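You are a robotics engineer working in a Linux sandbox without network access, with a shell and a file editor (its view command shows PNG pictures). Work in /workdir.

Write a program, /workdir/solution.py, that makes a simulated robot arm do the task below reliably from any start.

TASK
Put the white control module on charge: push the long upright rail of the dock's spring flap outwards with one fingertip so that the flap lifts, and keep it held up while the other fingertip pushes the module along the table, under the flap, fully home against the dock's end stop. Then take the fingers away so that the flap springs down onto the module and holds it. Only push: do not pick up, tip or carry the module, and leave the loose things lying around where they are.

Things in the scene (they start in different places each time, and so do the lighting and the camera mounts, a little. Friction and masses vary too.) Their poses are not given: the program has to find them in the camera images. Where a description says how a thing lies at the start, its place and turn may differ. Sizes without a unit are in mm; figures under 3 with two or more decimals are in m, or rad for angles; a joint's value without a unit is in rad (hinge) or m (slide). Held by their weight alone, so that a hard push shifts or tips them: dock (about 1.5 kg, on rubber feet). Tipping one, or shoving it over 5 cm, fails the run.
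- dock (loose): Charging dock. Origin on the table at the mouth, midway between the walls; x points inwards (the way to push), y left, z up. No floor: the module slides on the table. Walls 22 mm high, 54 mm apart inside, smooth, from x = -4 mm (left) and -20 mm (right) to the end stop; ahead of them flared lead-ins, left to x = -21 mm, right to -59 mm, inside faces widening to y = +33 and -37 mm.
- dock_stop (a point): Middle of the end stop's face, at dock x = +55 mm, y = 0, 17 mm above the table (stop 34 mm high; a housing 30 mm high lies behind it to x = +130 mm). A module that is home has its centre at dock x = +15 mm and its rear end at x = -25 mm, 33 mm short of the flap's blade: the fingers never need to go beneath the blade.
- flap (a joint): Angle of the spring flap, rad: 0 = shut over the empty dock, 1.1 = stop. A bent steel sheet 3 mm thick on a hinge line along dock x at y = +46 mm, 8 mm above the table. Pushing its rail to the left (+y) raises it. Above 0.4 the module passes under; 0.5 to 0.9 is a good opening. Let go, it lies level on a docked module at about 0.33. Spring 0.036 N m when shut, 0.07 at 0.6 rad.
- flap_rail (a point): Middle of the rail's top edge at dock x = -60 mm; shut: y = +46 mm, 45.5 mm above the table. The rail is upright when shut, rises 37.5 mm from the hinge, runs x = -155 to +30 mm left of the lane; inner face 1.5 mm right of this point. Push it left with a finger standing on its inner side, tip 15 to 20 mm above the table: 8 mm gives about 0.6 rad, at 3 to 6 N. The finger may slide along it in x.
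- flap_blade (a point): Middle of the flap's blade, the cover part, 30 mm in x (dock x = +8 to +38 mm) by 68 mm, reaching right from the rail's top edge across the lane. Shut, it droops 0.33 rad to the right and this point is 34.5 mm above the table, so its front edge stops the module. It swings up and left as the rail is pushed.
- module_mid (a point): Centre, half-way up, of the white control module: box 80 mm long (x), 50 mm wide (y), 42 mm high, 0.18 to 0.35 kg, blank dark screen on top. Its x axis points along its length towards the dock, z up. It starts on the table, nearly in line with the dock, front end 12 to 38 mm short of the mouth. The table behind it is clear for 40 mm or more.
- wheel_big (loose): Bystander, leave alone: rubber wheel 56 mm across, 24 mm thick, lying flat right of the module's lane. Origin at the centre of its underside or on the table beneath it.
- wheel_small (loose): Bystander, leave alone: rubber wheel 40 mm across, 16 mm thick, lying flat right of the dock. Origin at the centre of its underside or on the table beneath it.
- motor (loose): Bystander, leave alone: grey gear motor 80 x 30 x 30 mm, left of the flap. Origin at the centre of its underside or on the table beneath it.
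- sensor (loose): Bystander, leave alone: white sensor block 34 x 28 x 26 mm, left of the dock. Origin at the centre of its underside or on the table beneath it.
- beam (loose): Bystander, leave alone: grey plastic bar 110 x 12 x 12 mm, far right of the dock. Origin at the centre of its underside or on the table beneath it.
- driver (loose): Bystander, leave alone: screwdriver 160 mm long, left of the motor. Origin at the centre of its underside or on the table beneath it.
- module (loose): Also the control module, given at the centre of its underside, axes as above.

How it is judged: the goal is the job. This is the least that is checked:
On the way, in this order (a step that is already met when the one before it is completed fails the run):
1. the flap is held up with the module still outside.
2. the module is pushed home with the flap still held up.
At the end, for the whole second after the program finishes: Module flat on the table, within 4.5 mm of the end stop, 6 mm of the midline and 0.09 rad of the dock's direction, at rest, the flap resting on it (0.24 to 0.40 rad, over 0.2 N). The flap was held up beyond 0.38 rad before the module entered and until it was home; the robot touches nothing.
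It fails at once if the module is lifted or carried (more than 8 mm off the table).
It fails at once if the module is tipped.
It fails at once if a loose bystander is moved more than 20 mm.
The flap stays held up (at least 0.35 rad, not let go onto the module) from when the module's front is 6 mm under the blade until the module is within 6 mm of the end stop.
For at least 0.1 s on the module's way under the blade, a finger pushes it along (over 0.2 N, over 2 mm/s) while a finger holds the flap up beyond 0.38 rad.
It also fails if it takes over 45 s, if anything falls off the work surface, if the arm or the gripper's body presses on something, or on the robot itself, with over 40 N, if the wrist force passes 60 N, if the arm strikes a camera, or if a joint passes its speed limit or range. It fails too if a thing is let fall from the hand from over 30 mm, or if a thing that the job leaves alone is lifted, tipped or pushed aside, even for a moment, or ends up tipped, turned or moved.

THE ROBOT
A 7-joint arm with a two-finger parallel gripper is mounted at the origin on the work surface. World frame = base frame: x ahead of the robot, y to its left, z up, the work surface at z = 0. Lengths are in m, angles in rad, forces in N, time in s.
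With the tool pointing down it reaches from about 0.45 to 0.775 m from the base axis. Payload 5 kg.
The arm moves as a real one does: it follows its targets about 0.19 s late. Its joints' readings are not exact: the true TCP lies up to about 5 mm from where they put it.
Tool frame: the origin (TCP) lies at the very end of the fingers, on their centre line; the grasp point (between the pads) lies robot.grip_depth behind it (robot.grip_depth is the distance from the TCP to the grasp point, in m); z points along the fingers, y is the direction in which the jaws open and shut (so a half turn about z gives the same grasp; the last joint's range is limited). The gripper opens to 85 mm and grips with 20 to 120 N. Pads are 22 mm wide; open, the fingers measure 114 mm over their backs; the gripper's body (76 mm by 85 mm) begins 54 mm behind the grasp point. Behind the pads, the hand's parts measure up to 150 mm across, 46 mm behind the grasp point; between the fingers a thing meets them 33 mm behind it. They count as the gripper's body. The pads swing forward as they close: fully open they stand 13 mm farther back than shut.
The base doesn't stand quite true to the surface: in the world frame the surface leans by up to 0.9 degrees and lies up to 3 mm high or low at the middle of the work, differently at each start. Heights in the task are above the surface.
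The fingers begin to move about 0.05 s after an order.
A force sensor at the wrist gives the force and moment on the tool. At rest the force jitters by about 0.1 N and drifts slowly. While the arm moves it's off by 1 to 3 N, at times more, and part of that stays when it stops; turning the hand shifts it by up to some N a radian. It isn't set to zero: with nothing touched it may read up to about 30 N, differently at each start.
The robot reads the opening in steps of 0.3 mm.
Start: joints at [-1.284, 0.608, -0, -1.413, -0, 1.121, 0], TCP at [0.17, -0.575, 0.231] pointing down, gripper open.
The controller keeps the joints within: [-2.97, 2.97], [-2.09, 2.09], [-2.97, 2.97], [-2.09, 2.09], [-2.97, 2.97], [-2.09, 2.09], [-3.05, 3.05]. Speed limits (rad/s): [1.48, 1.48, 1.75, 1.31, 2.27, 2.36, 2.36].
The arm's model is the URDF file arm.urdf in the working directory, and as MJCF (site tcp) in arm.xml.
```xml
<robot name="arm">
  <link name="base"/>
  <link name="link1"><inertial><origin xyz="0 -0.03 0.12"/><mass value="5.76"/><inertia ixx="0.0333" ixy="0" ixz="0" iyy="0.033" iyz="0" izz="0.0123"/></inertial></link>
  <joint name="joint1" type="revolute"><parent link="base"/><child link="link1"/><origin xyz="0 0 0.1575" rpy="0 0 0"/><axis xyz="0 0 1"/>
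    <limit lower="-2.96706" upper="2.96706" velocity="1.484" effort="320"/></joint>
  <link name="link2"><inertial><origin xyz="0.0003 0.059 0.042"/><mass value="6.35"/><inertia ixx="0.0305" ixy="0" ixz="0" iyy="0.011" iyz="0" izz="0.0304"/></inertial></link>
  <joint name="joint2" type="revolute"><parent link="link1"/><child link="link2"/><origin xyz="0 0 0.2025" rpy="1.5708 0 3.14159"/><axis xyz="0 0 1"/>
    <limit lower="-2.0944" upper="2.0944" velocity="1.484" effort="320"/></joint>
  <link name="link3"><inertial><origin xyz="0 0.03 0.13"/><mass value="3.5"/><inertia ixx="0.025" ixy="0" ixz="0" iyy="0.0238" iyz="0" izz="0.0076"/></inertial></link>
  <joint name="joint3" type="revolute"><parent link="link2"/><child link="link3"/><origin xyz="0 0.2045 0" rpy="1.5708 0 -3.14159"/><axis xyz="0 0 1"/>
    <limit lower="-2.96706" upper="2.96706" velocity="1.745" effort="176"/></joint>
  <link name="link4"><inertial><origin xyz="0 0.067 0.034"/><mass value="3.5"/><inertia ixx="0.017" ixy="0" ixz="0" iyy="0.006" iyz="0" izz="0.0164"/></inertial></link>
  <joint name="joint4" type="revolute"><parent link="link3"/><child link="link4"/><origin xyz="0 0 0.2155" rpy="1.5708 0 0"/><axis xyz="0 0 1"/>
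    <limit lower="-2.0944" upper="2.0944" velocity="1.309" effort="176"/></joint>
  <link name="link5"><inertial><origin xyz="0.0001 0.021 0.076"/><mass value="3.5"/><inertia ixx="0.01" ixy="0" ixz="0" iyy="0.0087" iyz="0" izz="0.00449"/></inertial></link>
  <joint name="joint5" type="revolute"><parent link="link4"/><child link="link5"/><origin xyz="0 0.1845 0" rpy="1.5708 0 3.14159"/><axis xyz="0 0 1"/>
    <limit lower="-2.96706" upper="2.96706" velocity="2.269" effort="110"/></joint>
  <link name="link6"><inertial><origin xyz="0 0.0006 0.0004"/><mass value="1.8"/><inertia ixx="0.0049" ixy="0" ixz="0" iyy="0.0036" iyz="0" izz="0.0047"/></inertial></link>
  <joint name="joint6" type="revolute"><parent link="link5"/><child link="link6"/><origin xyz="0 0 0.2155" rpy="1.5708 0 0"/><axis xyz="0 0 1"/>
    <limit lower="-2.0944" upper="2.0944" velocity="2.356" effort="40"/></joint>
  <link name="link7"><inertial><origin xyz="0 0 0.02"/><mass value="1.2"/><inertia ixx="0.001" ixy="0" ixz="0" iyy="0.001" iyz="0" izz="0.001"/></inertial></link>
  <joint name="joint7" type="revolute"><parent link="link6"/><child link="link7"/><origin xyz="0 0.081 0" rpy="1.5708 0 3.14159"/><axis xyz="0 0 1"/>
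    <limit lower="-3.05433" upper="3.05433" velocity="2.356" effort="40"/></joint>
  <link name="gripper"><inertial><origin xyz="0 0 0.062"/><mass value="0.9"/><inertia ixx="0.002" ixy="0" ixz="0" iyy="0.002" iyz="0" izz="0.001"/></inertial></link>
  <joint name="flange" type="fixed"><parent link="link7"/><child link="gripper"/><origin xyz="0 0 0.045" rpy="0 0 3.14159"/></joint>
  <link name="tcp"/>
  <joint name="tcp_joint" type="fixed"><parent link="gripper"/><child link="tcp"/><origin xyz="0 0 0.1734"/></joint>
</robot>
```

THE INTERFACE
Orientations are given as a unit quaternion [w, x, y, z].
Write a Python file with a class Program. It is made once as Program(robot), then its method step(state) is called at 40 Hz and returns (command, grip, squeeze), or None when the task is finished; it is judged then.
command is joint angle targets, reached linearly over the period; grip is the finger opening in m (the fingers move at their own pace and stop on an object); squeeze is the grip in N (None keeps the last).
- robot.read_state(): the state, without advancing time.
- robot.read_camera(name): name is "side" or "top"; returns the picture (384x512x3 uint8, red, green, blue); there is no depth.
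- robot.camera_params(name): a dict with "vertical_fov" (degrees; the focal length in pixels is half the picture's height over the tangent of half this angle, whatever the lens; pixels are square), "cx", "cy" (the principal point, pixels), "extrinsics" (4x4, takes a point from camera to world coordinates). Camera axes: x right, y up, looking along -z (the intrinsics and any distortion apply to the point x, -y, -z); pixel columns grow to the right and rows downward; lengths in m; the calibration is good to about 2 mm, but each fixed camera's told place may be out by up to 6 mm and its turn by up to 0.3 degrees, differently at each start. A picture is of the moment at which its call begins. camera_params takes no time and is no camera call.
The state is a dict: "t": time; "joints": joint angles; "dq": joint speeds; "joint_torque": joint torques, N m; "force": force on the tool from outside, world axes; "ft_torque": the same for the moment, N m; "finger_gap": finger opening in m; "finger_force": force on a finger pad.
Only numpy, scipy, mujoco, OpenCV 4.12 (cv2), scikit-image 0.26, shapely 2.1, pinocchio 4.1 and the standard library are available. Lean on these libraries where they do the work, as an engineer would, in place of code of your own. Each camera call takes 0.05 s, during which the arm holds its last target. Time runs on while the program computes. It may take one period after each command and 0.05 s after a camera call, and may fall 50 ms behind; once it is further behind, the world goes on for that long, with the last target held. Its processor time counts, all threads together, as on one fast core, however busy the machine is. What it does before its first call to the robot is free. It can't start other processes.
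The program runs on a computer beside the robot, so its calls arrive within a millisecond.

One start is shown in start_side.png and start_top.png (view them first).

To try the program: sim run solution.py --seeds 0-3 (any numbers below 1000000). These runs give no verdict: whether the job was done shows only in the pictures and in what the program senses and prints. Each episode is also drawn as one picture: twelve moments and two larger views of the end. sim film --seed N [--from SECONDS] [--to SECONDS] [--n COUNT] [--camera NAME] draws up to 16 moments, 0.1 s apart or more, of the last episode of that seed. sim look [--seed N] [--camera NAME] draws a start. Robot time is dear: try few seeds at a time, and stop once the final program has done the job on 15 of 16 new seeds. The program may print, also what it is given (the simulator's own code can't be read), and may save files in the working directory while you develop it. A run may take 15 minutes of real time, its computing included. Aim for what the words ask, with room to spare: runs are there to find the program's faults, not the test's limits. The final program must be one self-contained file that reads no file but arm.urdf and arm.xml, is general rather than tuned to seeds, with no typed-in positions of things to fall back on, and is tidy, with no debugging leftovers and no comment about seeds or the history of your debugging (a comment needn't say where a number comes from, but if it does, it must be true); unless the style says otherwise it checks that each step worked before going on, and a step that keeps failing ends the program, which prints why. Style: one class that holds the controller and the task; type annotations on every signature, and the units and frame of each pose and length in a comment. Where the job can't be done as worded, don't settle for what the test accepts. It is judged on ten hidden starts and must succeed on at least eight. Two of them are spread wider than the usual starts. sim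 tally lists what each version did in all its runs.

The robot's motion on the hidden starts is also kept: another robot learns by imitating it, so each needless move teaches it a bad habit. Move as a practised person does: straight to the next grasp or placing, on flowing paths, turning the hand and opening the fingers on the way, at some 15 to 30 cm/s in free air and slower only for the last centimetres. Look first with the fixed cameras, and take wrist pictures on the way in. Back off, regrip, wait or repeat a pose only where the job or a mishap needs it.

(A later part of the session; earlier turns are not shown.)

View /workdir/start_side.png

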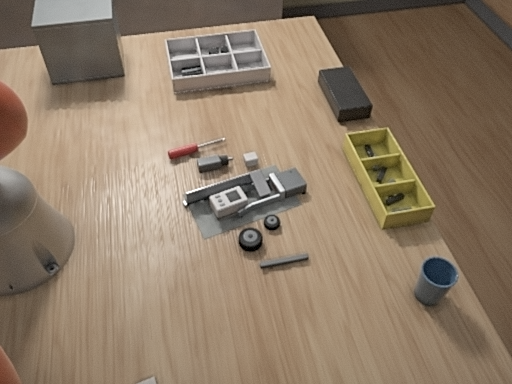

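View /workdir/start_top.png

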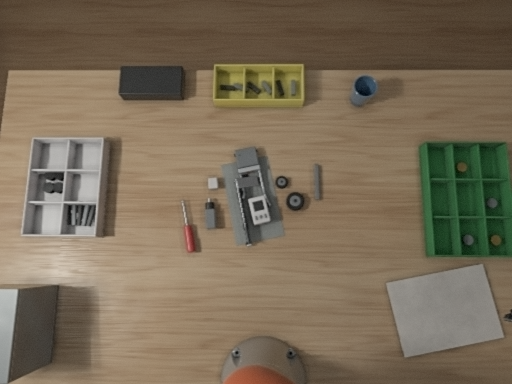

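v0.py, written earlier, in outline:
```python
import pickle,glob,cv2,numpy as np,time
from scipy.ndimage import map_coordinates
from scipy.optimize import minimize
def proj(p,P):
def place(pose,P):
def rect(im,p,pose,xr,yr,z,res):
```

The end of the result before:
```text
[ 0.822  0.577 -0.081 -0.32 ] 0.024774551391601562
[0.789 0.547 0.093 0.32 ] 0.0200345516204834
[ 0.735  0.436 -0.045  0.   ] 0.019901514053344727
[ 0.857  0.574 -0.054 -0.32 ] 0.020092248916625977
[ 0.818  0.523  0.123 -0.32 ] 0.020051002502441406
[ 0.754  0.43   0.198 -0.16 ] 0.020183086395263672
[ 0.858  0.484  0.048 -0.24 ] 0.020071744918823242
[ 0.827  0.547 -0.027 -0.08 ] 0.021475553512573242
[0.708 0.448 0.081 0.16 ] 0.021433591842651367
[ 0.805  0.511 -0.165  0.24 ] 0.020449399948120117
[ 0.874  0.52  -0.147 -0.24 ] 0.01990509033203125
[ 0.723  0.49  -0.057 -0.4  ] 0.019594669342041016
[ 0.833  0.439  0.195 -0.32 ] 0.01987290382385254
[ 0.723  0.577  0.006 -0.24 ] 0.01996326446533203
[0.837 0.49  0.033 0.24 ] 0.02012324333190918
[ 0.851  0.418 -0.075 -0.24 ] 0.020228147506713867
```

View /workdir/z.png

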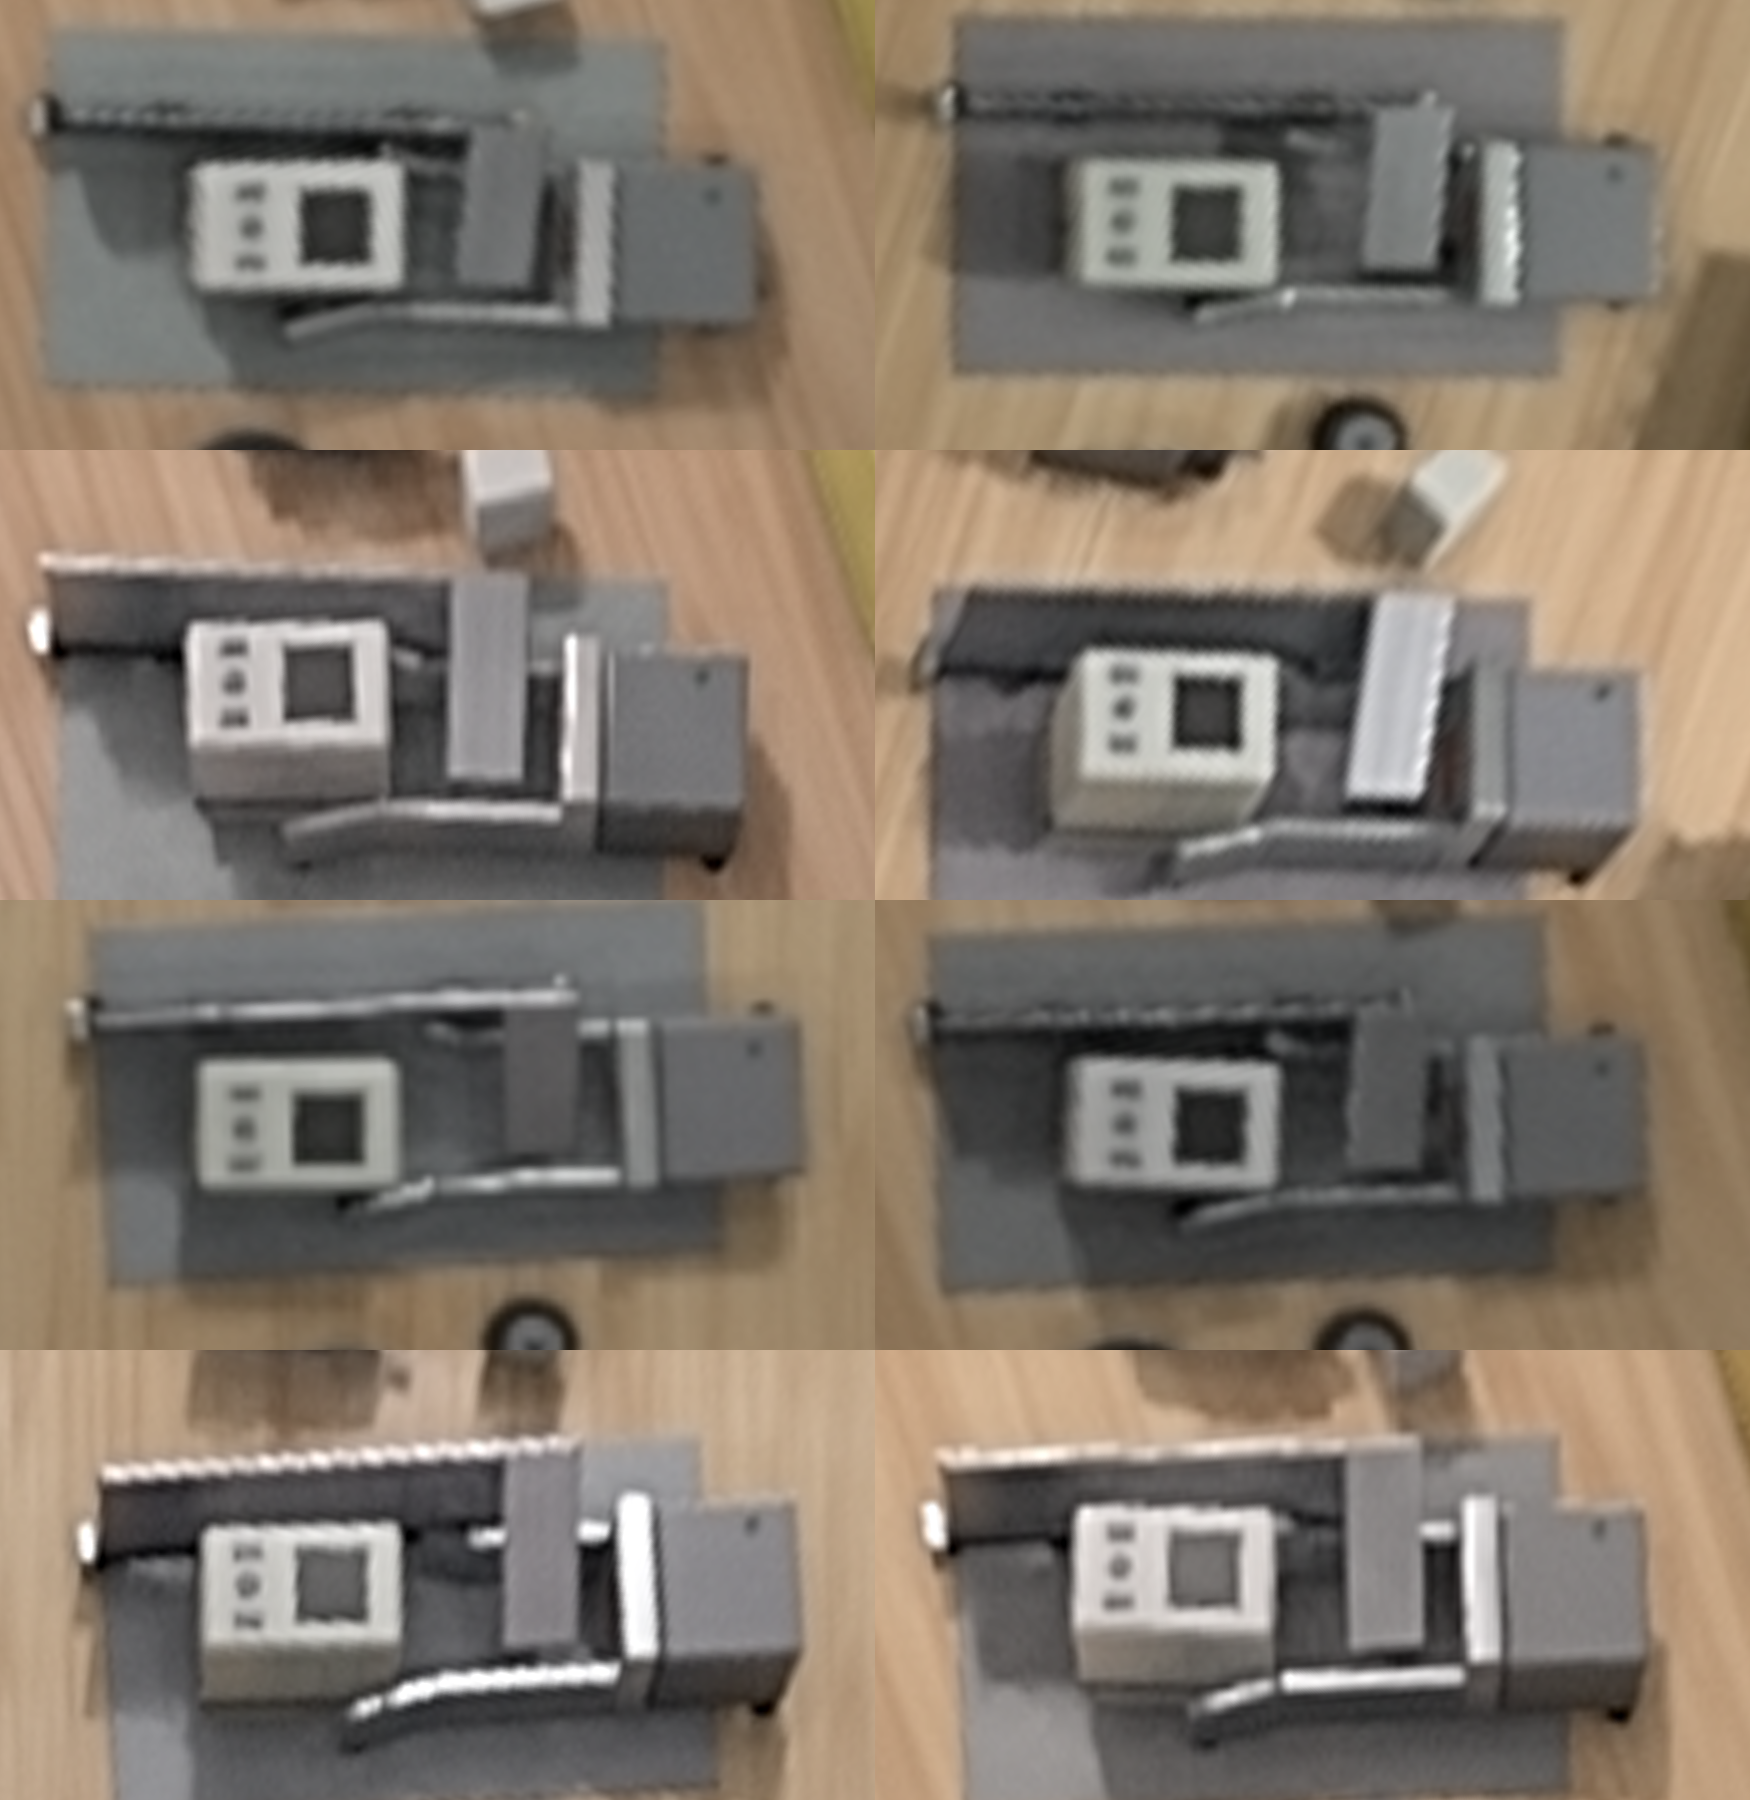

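```bash
cd /workdir; cat > v1.py <<'E'
from v0 import *
def outline(x0,x1,y0,y1,z):
    c=[(x0,y0,z),(x1,y0,z),(x1,y1,z),(x0,y1,z)];return [(c[i],c[(i+1)%4]) for i in range(4)]
MOD=outline(-40,40,-25,25,42);SCR=outline(-2,26,-14.5,14.5,42)
def blade(th):
    a=np.array([0,37.5]);b=a+68*np.array([-np.cos(.33),-np.sin(.33)])
    R=np.array([[np.cos(th),np.sin(th)],[-np.sin(th),np.cos(th)]]);a=R@a+[46,8];b=R@b+[46,8]
    return [((8,*a),(8,*b)),((38,*a),(38,*b)),((8,*b),(38,*b))]
MAT=outline(-155,95,-72,72,0)
STEP=[((69,-31,30),(130,-31,30)),((69,31,30),(130,31,30)),((130,-31,30),(130,31,30))]+outline(55,69,-32,32,34)+blade(0)
RIDGE=[((-155,46,45.5),(8,46,45.5)),((-20,-29.5,22),(55,-29.5,22)),((-59,-39.5,22),(-20,-29.5,22))]
def pieces(segs):
    out=[]
    for a,b in segs:
        a,b=np.array(a,float),np.array(b,float);n=max(1,round(np.linalg.norm(b-a)/28))
        for k in range(n): out.append(a+(b-a)*((k+np.linspace(.12,.88,5))/n)[:,None])
    return np.array(out).reshape(-1,5,3)/1000
def score(im,p,poses,step,ridge,w=.7):
    P=np.concatenate([step,ridge]);poses=np.atleast_2d(poses)
    uv=proj(p,place(poses.T[:,:,None,None],np.broadcast_to(P,(len(poses),)+P.shape))).astype('f4')
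    t=uv[:,:,-1:]-uv[:,:,:1];n=t[...,::-1]*np.float32([1,-1]);n/=np.linalg.norm(n,axis=-1,keepdims=True)
    S=lambda u:cv2.remap(im,u.reshape(len(poses),-1,2),None,cv2.INTER_LINEAR).reshape(u.shape[:3]+(3,)).mean(2)
    k=len(step)
    s=np.sqrt(np.linalg.norm(S(uv[:,:k]+w*n[:,:k])-S(uv[:,:k]-w*n[:,:k]),axis=-1)+2).sum(1)
    if len(ridge):
        r=(S(uv[:,k:])-(S(uv[:,k:]+2*w*n[:,k:])+S(uv[:,k:]-2*w*n[:,k:]))/2).mean(-1)
        s+=np.sqrt(np.maximum(r,0)*2+2).sum(1)
    return s
def search(f,pose,span,n,rounds=5):
    span=np.array(span,float);n=np.array(n)
    for r in range(rounds):
        G=np.stack(np.meshgrid(*[np.linspace(-s,s,k) for s,k in zip(span,n)]),-1).reshape(-1,3)+pose
        s=f(G);pose=G[s.argmax()];span=2*span/(n-1)*(1 if r==0 else 1.0);n=np.array([5,5,5])
    return pose,s.max()
def rel(a,b):
    return np.r_[place((0,0,-a[2]),np.r_[b[:2]-a[:2],0])[:2],b[2]-a[2]]
E0=np.zeros((0,5,3))
def fit(d,step=STEP):
    m0=np.array(findmod(d['top'][0],d['top_p'])[1:]);R={}
    for n in('top','side'):
        im=cv2.GaussianBlur(d[n][0].astype('f4'),(0,0),.5);p=d[n+'_p']
        a=pieces(MOD+SCR)
        m,_=search(lambda G:score(im,p,G,a,E0),m0,(.006,.006,.12) if n=='top' else (.02,.02,.04),(5,5,7) if n=='top' else (17,17,3));m0=m
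        a=pieces(step)-[-.065,0,0];b=pieces(RIDGE)-[-.065,0,0]
        k,s=search(lambda G:score(im,p,G,a,b),m,(.02,.02,.2),(15,15,15))
        R[n]=(m,np.r_[place(k,np.array([.065,0,0]))[:2],k[2]],s)
    return R
if __name__=='__main__':
  np.set_printoptions(precision=1,suppress=True,linewidth=200)
  acc={'top':[],'side':[]}
  for d in D:
    t=time.time();R=fit(d);T,S=R['top'],R['side'];R2=fit(d,STEP+MAT)
    print(rel(T[1],T[0])*1e3,(rel(S[1],S[0])-rel(T[1],T[0]))*1e3,'cam',(S[1]-T[1])*1e3,'mat',rel(T[1],R2['top'][1])*1e3,rel(S[1],R2['side'][1])*1e3,round(T[2]),round(S[2]),round(time.time()-t,2))
    for n in acc: acc[n].append([rect(np.mean(d[n],0).astype('f4'),d[n+'_p'],R[n][1],(-.18,.15),(-.09,.09),z,.0004) for z in (0,.03)])
  o=[]
  for n in acc:
    A=np.mean(acc[n],0).clip(0,255).astype('u1').copy()
    for I,segs in zip(A,(MAT,STEP+RIDGE)):
        for a,b in segs:
            for q in np.linspace(a,b,6): cv2.circle(I,(round((q[0]+180)/.4),round((90-q[1])/.4)),1,(255,0,0),-1)
    o.append(cv2.hconcat(list(A)))
  cv2.imwrite('z.png',cv2.vconcat(o)[...,::-1])
E
python v1.py
```

View /workdir/z.png

```text
[-57.2   4.3  26.8] [ 1.1 -1.  17.9] cam [ -7.7  -0.3 -10.4] mat [0.3 0.2 1.8] [ 0.1  0.1 -1.8] 184 234 0.45
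[-69.8  -1.1  -5.4] [ 0.7 -1.6 19.6] cam [  4.6 -15.9 -27.1] mat [0. 0. 0.] [ -0.    1.4 -17.9] 175 203 0.4
[-75.9  -0.6 -62.5] [ 1.  -0.5 12.5] cam [ 0.1 -3.5  7.5] mat [-0.3  0.5  5.4] [ 0.2 -0.  -5.4] 193 270 0.4
[-63.    2.6 -67.9] [ 1.  -1.  10.7] cam [-1.9  3.2 -3.2] mat [-0.2  0.2  1.8] [-0.2  0.2  3.6] 173 260 0.41
[-62.4  -1.6 -32.1] [ 0.9 -0.5 -3.6] cam [-0.4  1.9 -1.4] mat [-0.4 -0.1 -1.8] [ 0.2 -0.1 -0. ] 189 273 0.41
[-70.7   3.1  35.7] [ 0.7 -0.8 14.3] cam [-2.7  7.3 -1.8] mat [-0.2  0.4  1.8] [ 0.5  1.  -3.6] 202 275 0.43
[-76.1  -0.9 -67.9] [-0.6 -2.9 19.6] cam [  1.2   2.5 -19.6] mat [-0.   0.7 10.7] [-0.  -0.2 -3.6] 189 236 0.4
[-53.    1.8 -23.2] [ 0.9 -2.  19.6] cam [  4.3   7.8 -22.1] mat [-0.5  0.2  1.8] [-0.   0.4  0. ] 146 200 0.4
[-55.2  -1.  -30.4] [ 0.8 -0.6 16.1] cam [ -2.8  -6.4 -13.6] mat [-0.3  0.2  1.8] [ 0.1 -0.2  0. ] 201 255 0.4
[-59.2   4.3  41.1] [ 0.4 -0.8 35.7] cam [-10.9   0.2  -5.7] mat [-0.3  0.1 -1.8] [-0.1  0.3 -3.6] 200 248 0.41
[-64.9  -3.3  46.4] [ 0.5 -1.2 17.9] cam [ -0.8   8.6 -10.4] mat [0. 0. 0.] [  0.    0.6 -10.7] 153 214 0.45
[-74.3   4.6 -67.9] [ 0.2 -1.2 17.9] cam [ 8.1  0.8 -0.4] mat [0.2 0.3 3.6] [0.1 0.2 0. ] 195 270 0.41
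[-68.6  -2.7 -50. ] [-0.1 -1.3  8.9] cam [-7.5  0.5 11.1] mat [-0.4  0.1  0. ] [-0.3 -0.5 10.7] 201 211 0.4
[-76.2   4.5 -76.8] [ 0.5 -0.7 23.2] cam [ -9.4  -3.1 -23.2] mat [-0.2  0.3  1.8] [-0.  -0.4  7.1] 194 259 0.4
[-61.3   0.9  30.4] [-0.6 -0.9 25. ] cam [ 0.2 -9.6 -2.5] mat [-0.3  0.1  0. ] [ 0.1 -0.1  1.8] 177 266 0.4
[-76.5  -0.9 -30.4] [ 0.7 -1.7 37.5] cam [ -1.8  -6.2 -15. ] mat [-0.2 -0.   0. ] [0. 0. 0.] 194 246 0.43
```

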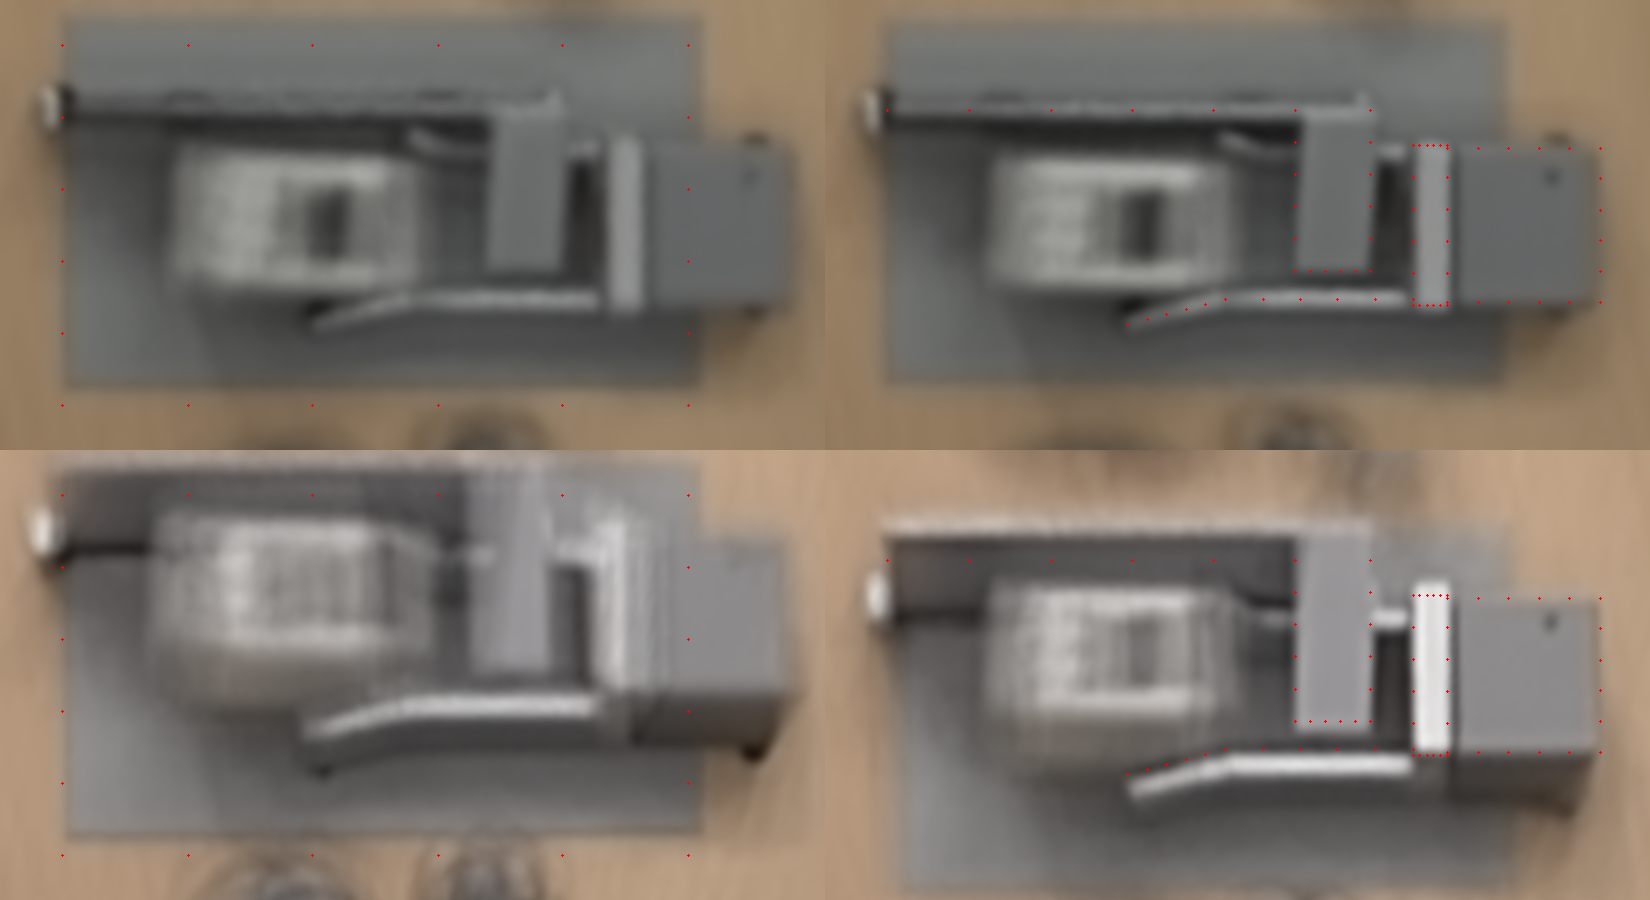

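```bash
cd /workdir; sed -i 's/^MAT=.*/MAT=[((-154,-64,0),(101,-64,0)),((-154,-64,0),(-154,35,0)),((101,-64,0),(101,-36,0))]/; s/R=fit(d);/R=fit(d,STEP+MAT);/; s/R2=fit(d,STEP+MAT)/R2=fit(d,STEP+MAT+[((-154,84,0),(101,84,0))])/' v1.py; python v1.py
cat > exp1.py <<'E'
import numpy as np, pickle, os, sys, mujoco
from scipy.spatial.transform import Rotation as Rot
from scipy.interpolate import BPoly
SRC
class Program:
    def __init__(s,robot):
        s.r=robot;s.m=mujoco.MjModel.from_xml_path('arm.xml');s.d=mujoco.MjData(s.m)
        s.log=[];s.pics=[];s.g=s.run();s.gap=.085
    def fk(s,q):
        s.d.qpos[:]=q;mujoco.mj_kinematics(s.m,s.d);mujoco.mj_comPos(s.m,s.d);return s.d.site_xpos[0].copy(),s.d.site_xmat[0].reshape(3,3).copy()
    def ik(s,p,R,q):
        q=q.copy();J=np.zeros((6,7));fr=[0,1,3,4,5,6]
        for i in range(20):
            a,B=s.fk(q);e=np.r_[p-a,Rot.from_matrix(R@B.T).as_rotvec()]
            if np.abs(e).max()<1e-6:break
            mujoco.mj_jacSite(s.m,s.d,J[:3],J[3:],0);q[fr]+=np.linalg.solve(J[:,fr],e)
        return q
    def step(s,st):
        s.st=st
        try: next(s.g)
        except StopIteration:
            pickle.dump(dict(log=s.log,pics=s.pics,D=s.D,R=s.R,pose=s.pose,pitch=s.pitch),open(f'data/e_{s.pose[0]*1e3:.0f}.pkl','wb'));return None
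        s.log.append((st,s.fk(st['joints'])[0],s.p.copy(),s.ph))
        return s.q,s.gap,20
    def snap(s,n='side'):
        st=s.r.read_state();s.pics.append((n,s.r.read_camera(n),st,s.fk(st['joints']),s.ph))
    def to(s,p,T,ph,every=0):
        s.ph=ph;a=s.p.copy();b=place(s.pose,np.array(p));t0=s.r.read_state()['t'];k=0
        while True:
            k+=1
            if every and k%every==0:s.snap()
            u=min(1,(s.r.read_state()['t']+.025-t0)/T);s.p=a+(b-a)*u;s.q=s.ik(s.p,s.Rt,s.q);yield
            if u>=1:break
    def run(s):
        d={}
        for n in('top','side'):d[n]=[s.r.read_camera(n)];d[n+'_p']=s.r.camera_params(n)
        s.D=d;s.R=R=fit(d,STEP+MAT);s.pose=(R['top'][1]+R['side'][1])/2;m=rel(R['top'][1],R['top'][0])
        s.q=np.array(s.st['joints']);p0,R0=s.fk(s.q);print(R0.round(2),s.pose,m)
        x0=m[0]-.04-.011-.014
        for s.pitch in np.arange(0,.5,.02):
            s.Rt=Rot.from_euler('ZY',[s.pose[2],s.pitch]).as_matrix()@np.diag([-1,1,-1])
            w=place(s.pose,np.array([x0,.0,.02]))-.2994*s.Rt[:,2]-[0,0,.36]
            if np.linalg.norm(w)>.42:break
        print('pitch',s.pitch)
        q0=s.q.copy();s.p=place(s.pose,np.array([x0,0,.1]));q1=s.ik(s.p,s.Rt,np.array([0,.6,0,-1.9,0,.6,0]));print(q1)
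        s.gap=.034;s.ph='go'
        for u in np.linspace(0,1,100):
            s.q=q0+(q1-q0)*u*u*(3-2*u);yield
        yield from s.to([x0,0,.1],.4,'w');s.snap('top');s.snap()
        yield from s.to([x0,0,.022],1.2,'down')
        yield from s.to([x0,0,.022],.5,'w');s.snap('top');s.snap()
        yield from s.to([x0+.004,.025,.022],1.5,'left',3)
        yield from s.to([x0+.004,.025,.022],.6,'w');s.snap('top');s.snap()
        yield from s.to([-.055,.025,.022],1.8,'push',12)
        hist=[];
        f0=np.array(s.st['force']);ax=np.array([np.cos(s.pose[2]),np.sin(s.pose[2]),0])
        for x in np.arange(-.055,-.02,.0003):
            yield from s.to([x,.025,.022],.025,'slow')
            if (f0-s.st['force'])@ax>7:break
        print('stop',x)
        yield from s.to([x-.004,.025,.022],.2,'back');yield from s.to([x-.004,.025,.022],.3,'w');s.snap()
        yield from s.to([x-.02,.02,.12],1.2,'up',8)
        yield from s.to([x-.02,.02,.12],.4,'w');s.snap('top');s.snap()
E
python - <<'E'
a=open('v0.py').read().split("if __name__")[0].replace("D=[pickle","#");b=open('v1.py').read().split("if __name__")[0].replace('from v0 import *','')
open('e1.py','w').write(open('exp1.py').read().replace('SRC',a+b))
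E
sim run e1.py --seeds 0-1; ls pics data
```

```text
[-57.1   4.5  26.8] [ 1.  -1.2 21.4] cam [ -7.6  -0.3 -13.9] mat [-0.1  0.2  0. ] [-0.1  0.   3.6] 246 296 0.48
[-69.6  -0.8  -7.1] [ 0.4 -1.3 10.7] cam [  4.8 -15.5 -18.2] mat [-0.1  0.9  7.1] [-0.2  0.3  3.6] 258 295 0.43
[-75.6  -0.3 -60.7] [ 0.7 -0.7 10.7] cam [ 0.5 -3.2  9.3] mat [ 0.2 -0.1  1.8] [-0.  -0.6  1.8] 256 344 0.42
[-62.9   2.9 -66.1] [ 1.2 -0.8  5.4] cam [-1.9  3.4  2.1] mat [-0.1  0.3  1.8] [ 0.1 -0.1  3.6] 256 344 0.42
[-62.2  -1.6 -28.6] [ 0.6 -0.7 -3.6] cam [-0.1  2.1 -1.4] mat [-0.2 -0.1  0. ] [ 0.   0.5 -8.9] 247 328 0.44
[-70.7   3.1  39.3] [ 0.4 -0.8 10.7] cam [-2.3  7.6  1.8] mat [0.  0.1 3.6] [-0.   0.1 -1.8] 271 346 0.45
[-75.7  -0.9 -66.1] [-0.4 -2.8 17.9] cam [  1.    2.6 -17.9] mat [0. 0. 0.] [ 0.2  0.7 -7.1] 261 304 0.43
[-53.    1.9 -25. ] [ 0.7 -1.9 23.2] cam [  4.5   7.5 -25.7] mat [0. 0. 0.] [-0.2  0.3  1.8] 202 267 0.44
[-54.9  -0.6 -30.4] [ 0.6 -0.4 14.3] cam [ -2.6  -6.5 -11.8] mat [0. 0. 0.] [ 0.1  0.5 -3.6] 264 328 0.45
[-59.    4.6  41.1] [ 0.4 -0.6 37.5] cam [-10.9  -0.1  -7.5] mat [-0.  -0.1 -1.8] [0.  0.3 1.8] 259 314 0.45
[-64.6  -2.9  42.9] [ 0.2 -2.  26.8] cam [ -0.4   8.7 -19.3] mat [0. 0. 0.] [-0.  -0.2  5.4] 210 267 0.44
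[-74.3   5.2 -69.6] [ 0.3 -1.4 17.9] cam [ 8.1  0.9 -0.4] mat [ 0. -0.  0.] [ 0.  -0.8  5.4] 264 334 0.44
[-68.2  -2.2 -53.6] [-0.3 -1.9 10.7] cam [-7.1  1.   9.3] mat [0.2 0.  0. ] [ -0.1   0.3 -12.5] 263 277 0.45
[-76.1   4.7 -76.8] [ 0.5 -1.2 16.1] cam [ -9.1  -2.1 -16.1] mat [-0.2 -0.   0. ] [-0.1  0.1 -3.6] 255 323 0.44
[-60.7   0.9  32.1] [-0.8 -0.3 21.4] cam [ 0.5 -9.9  1.1] mat [ 0.   0.1 -1.8] [ 0.1 -0.3  1.8] 223 329 0.47
[-76.3  -0.7 -30.4] [ 0.9 -1.6 39.3] cam [ -2.   -6.3 -16.8] mat [-0.   0.1 -1.8] [-0.  -0.3  7.1] 256 316 0.44
seed 0: ran (14.78 s, 0.23 s of it while the program computed)
  peaks (forces smoothed over 0.04 s; joint_speed as a share of its limit): {'wrist_N': 13.54, 'joint_speed': 0.74}
  printed:
    [[ 0.28 -0.96  0.  ]
     [-0.96 -0.28 -0.  ]
     [ 0.   -0.   -1.  ]] [ 0.62637797 -0.10512442 -0.34875   ] [-0.05712654  0.00450677  0.02678571]
    pitch 0.0
    [-1.23277458e-01  6.35602757e-01  0.00000000e+00 -1.77789896e+00
     -6.08784451e-06  7.28088278e-01 -2.91611504e+00]
    stop -0.03129999999999987
seed 1: ran (14.99 s, 0.24 s of it while the program computed)
  peaks (forces smoothed over 0.04 s; joint_speed as a share of its limit): {'wrist_N': 12.53, 'joint_speed': 0.76}
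  printed:
    [[ 0.28 -0.96 -0.  ]
     [-0.96 -0.28  0.  ]
     [-0.   -0.   -1.  ]] [0.61596876 0.10812185 0.29732143] [-0.0695628  -0.00080084 -0.00714286]
    pitch 0.0
    [ 1.40055771e-01  5.98174760e-01  0.00000000e+00 -1.85017802e+00
     -6.84221711e-06  6.93237212e-01  2.98433282e+00]
    stop -0.028899999999999856
seed 0 drawn, picture: /workdir/pics/film_18_0.png
seed 1 drawn, picture: /workdir/pics/film_18_1.png
2 run
data:
e_616.pkl
e_626.pkl
g000_915.pkl
g001_1226.pkl
g002_1231.pkl
g003_1232.pkl
g004_1233.pkl
g005_2355.pkl
g006_2349.pkl
g007_2352.pkl
g008_2358.pkl
g009_3437.pkl
g010_3472.pkl
g011_3475.pkl
g012_3478.pkl
g013_4493.pkl
g014_4543.pkl
g015_4572.pkl

pics:
film_18_0.png
film_18_1.png
look_1.png
```

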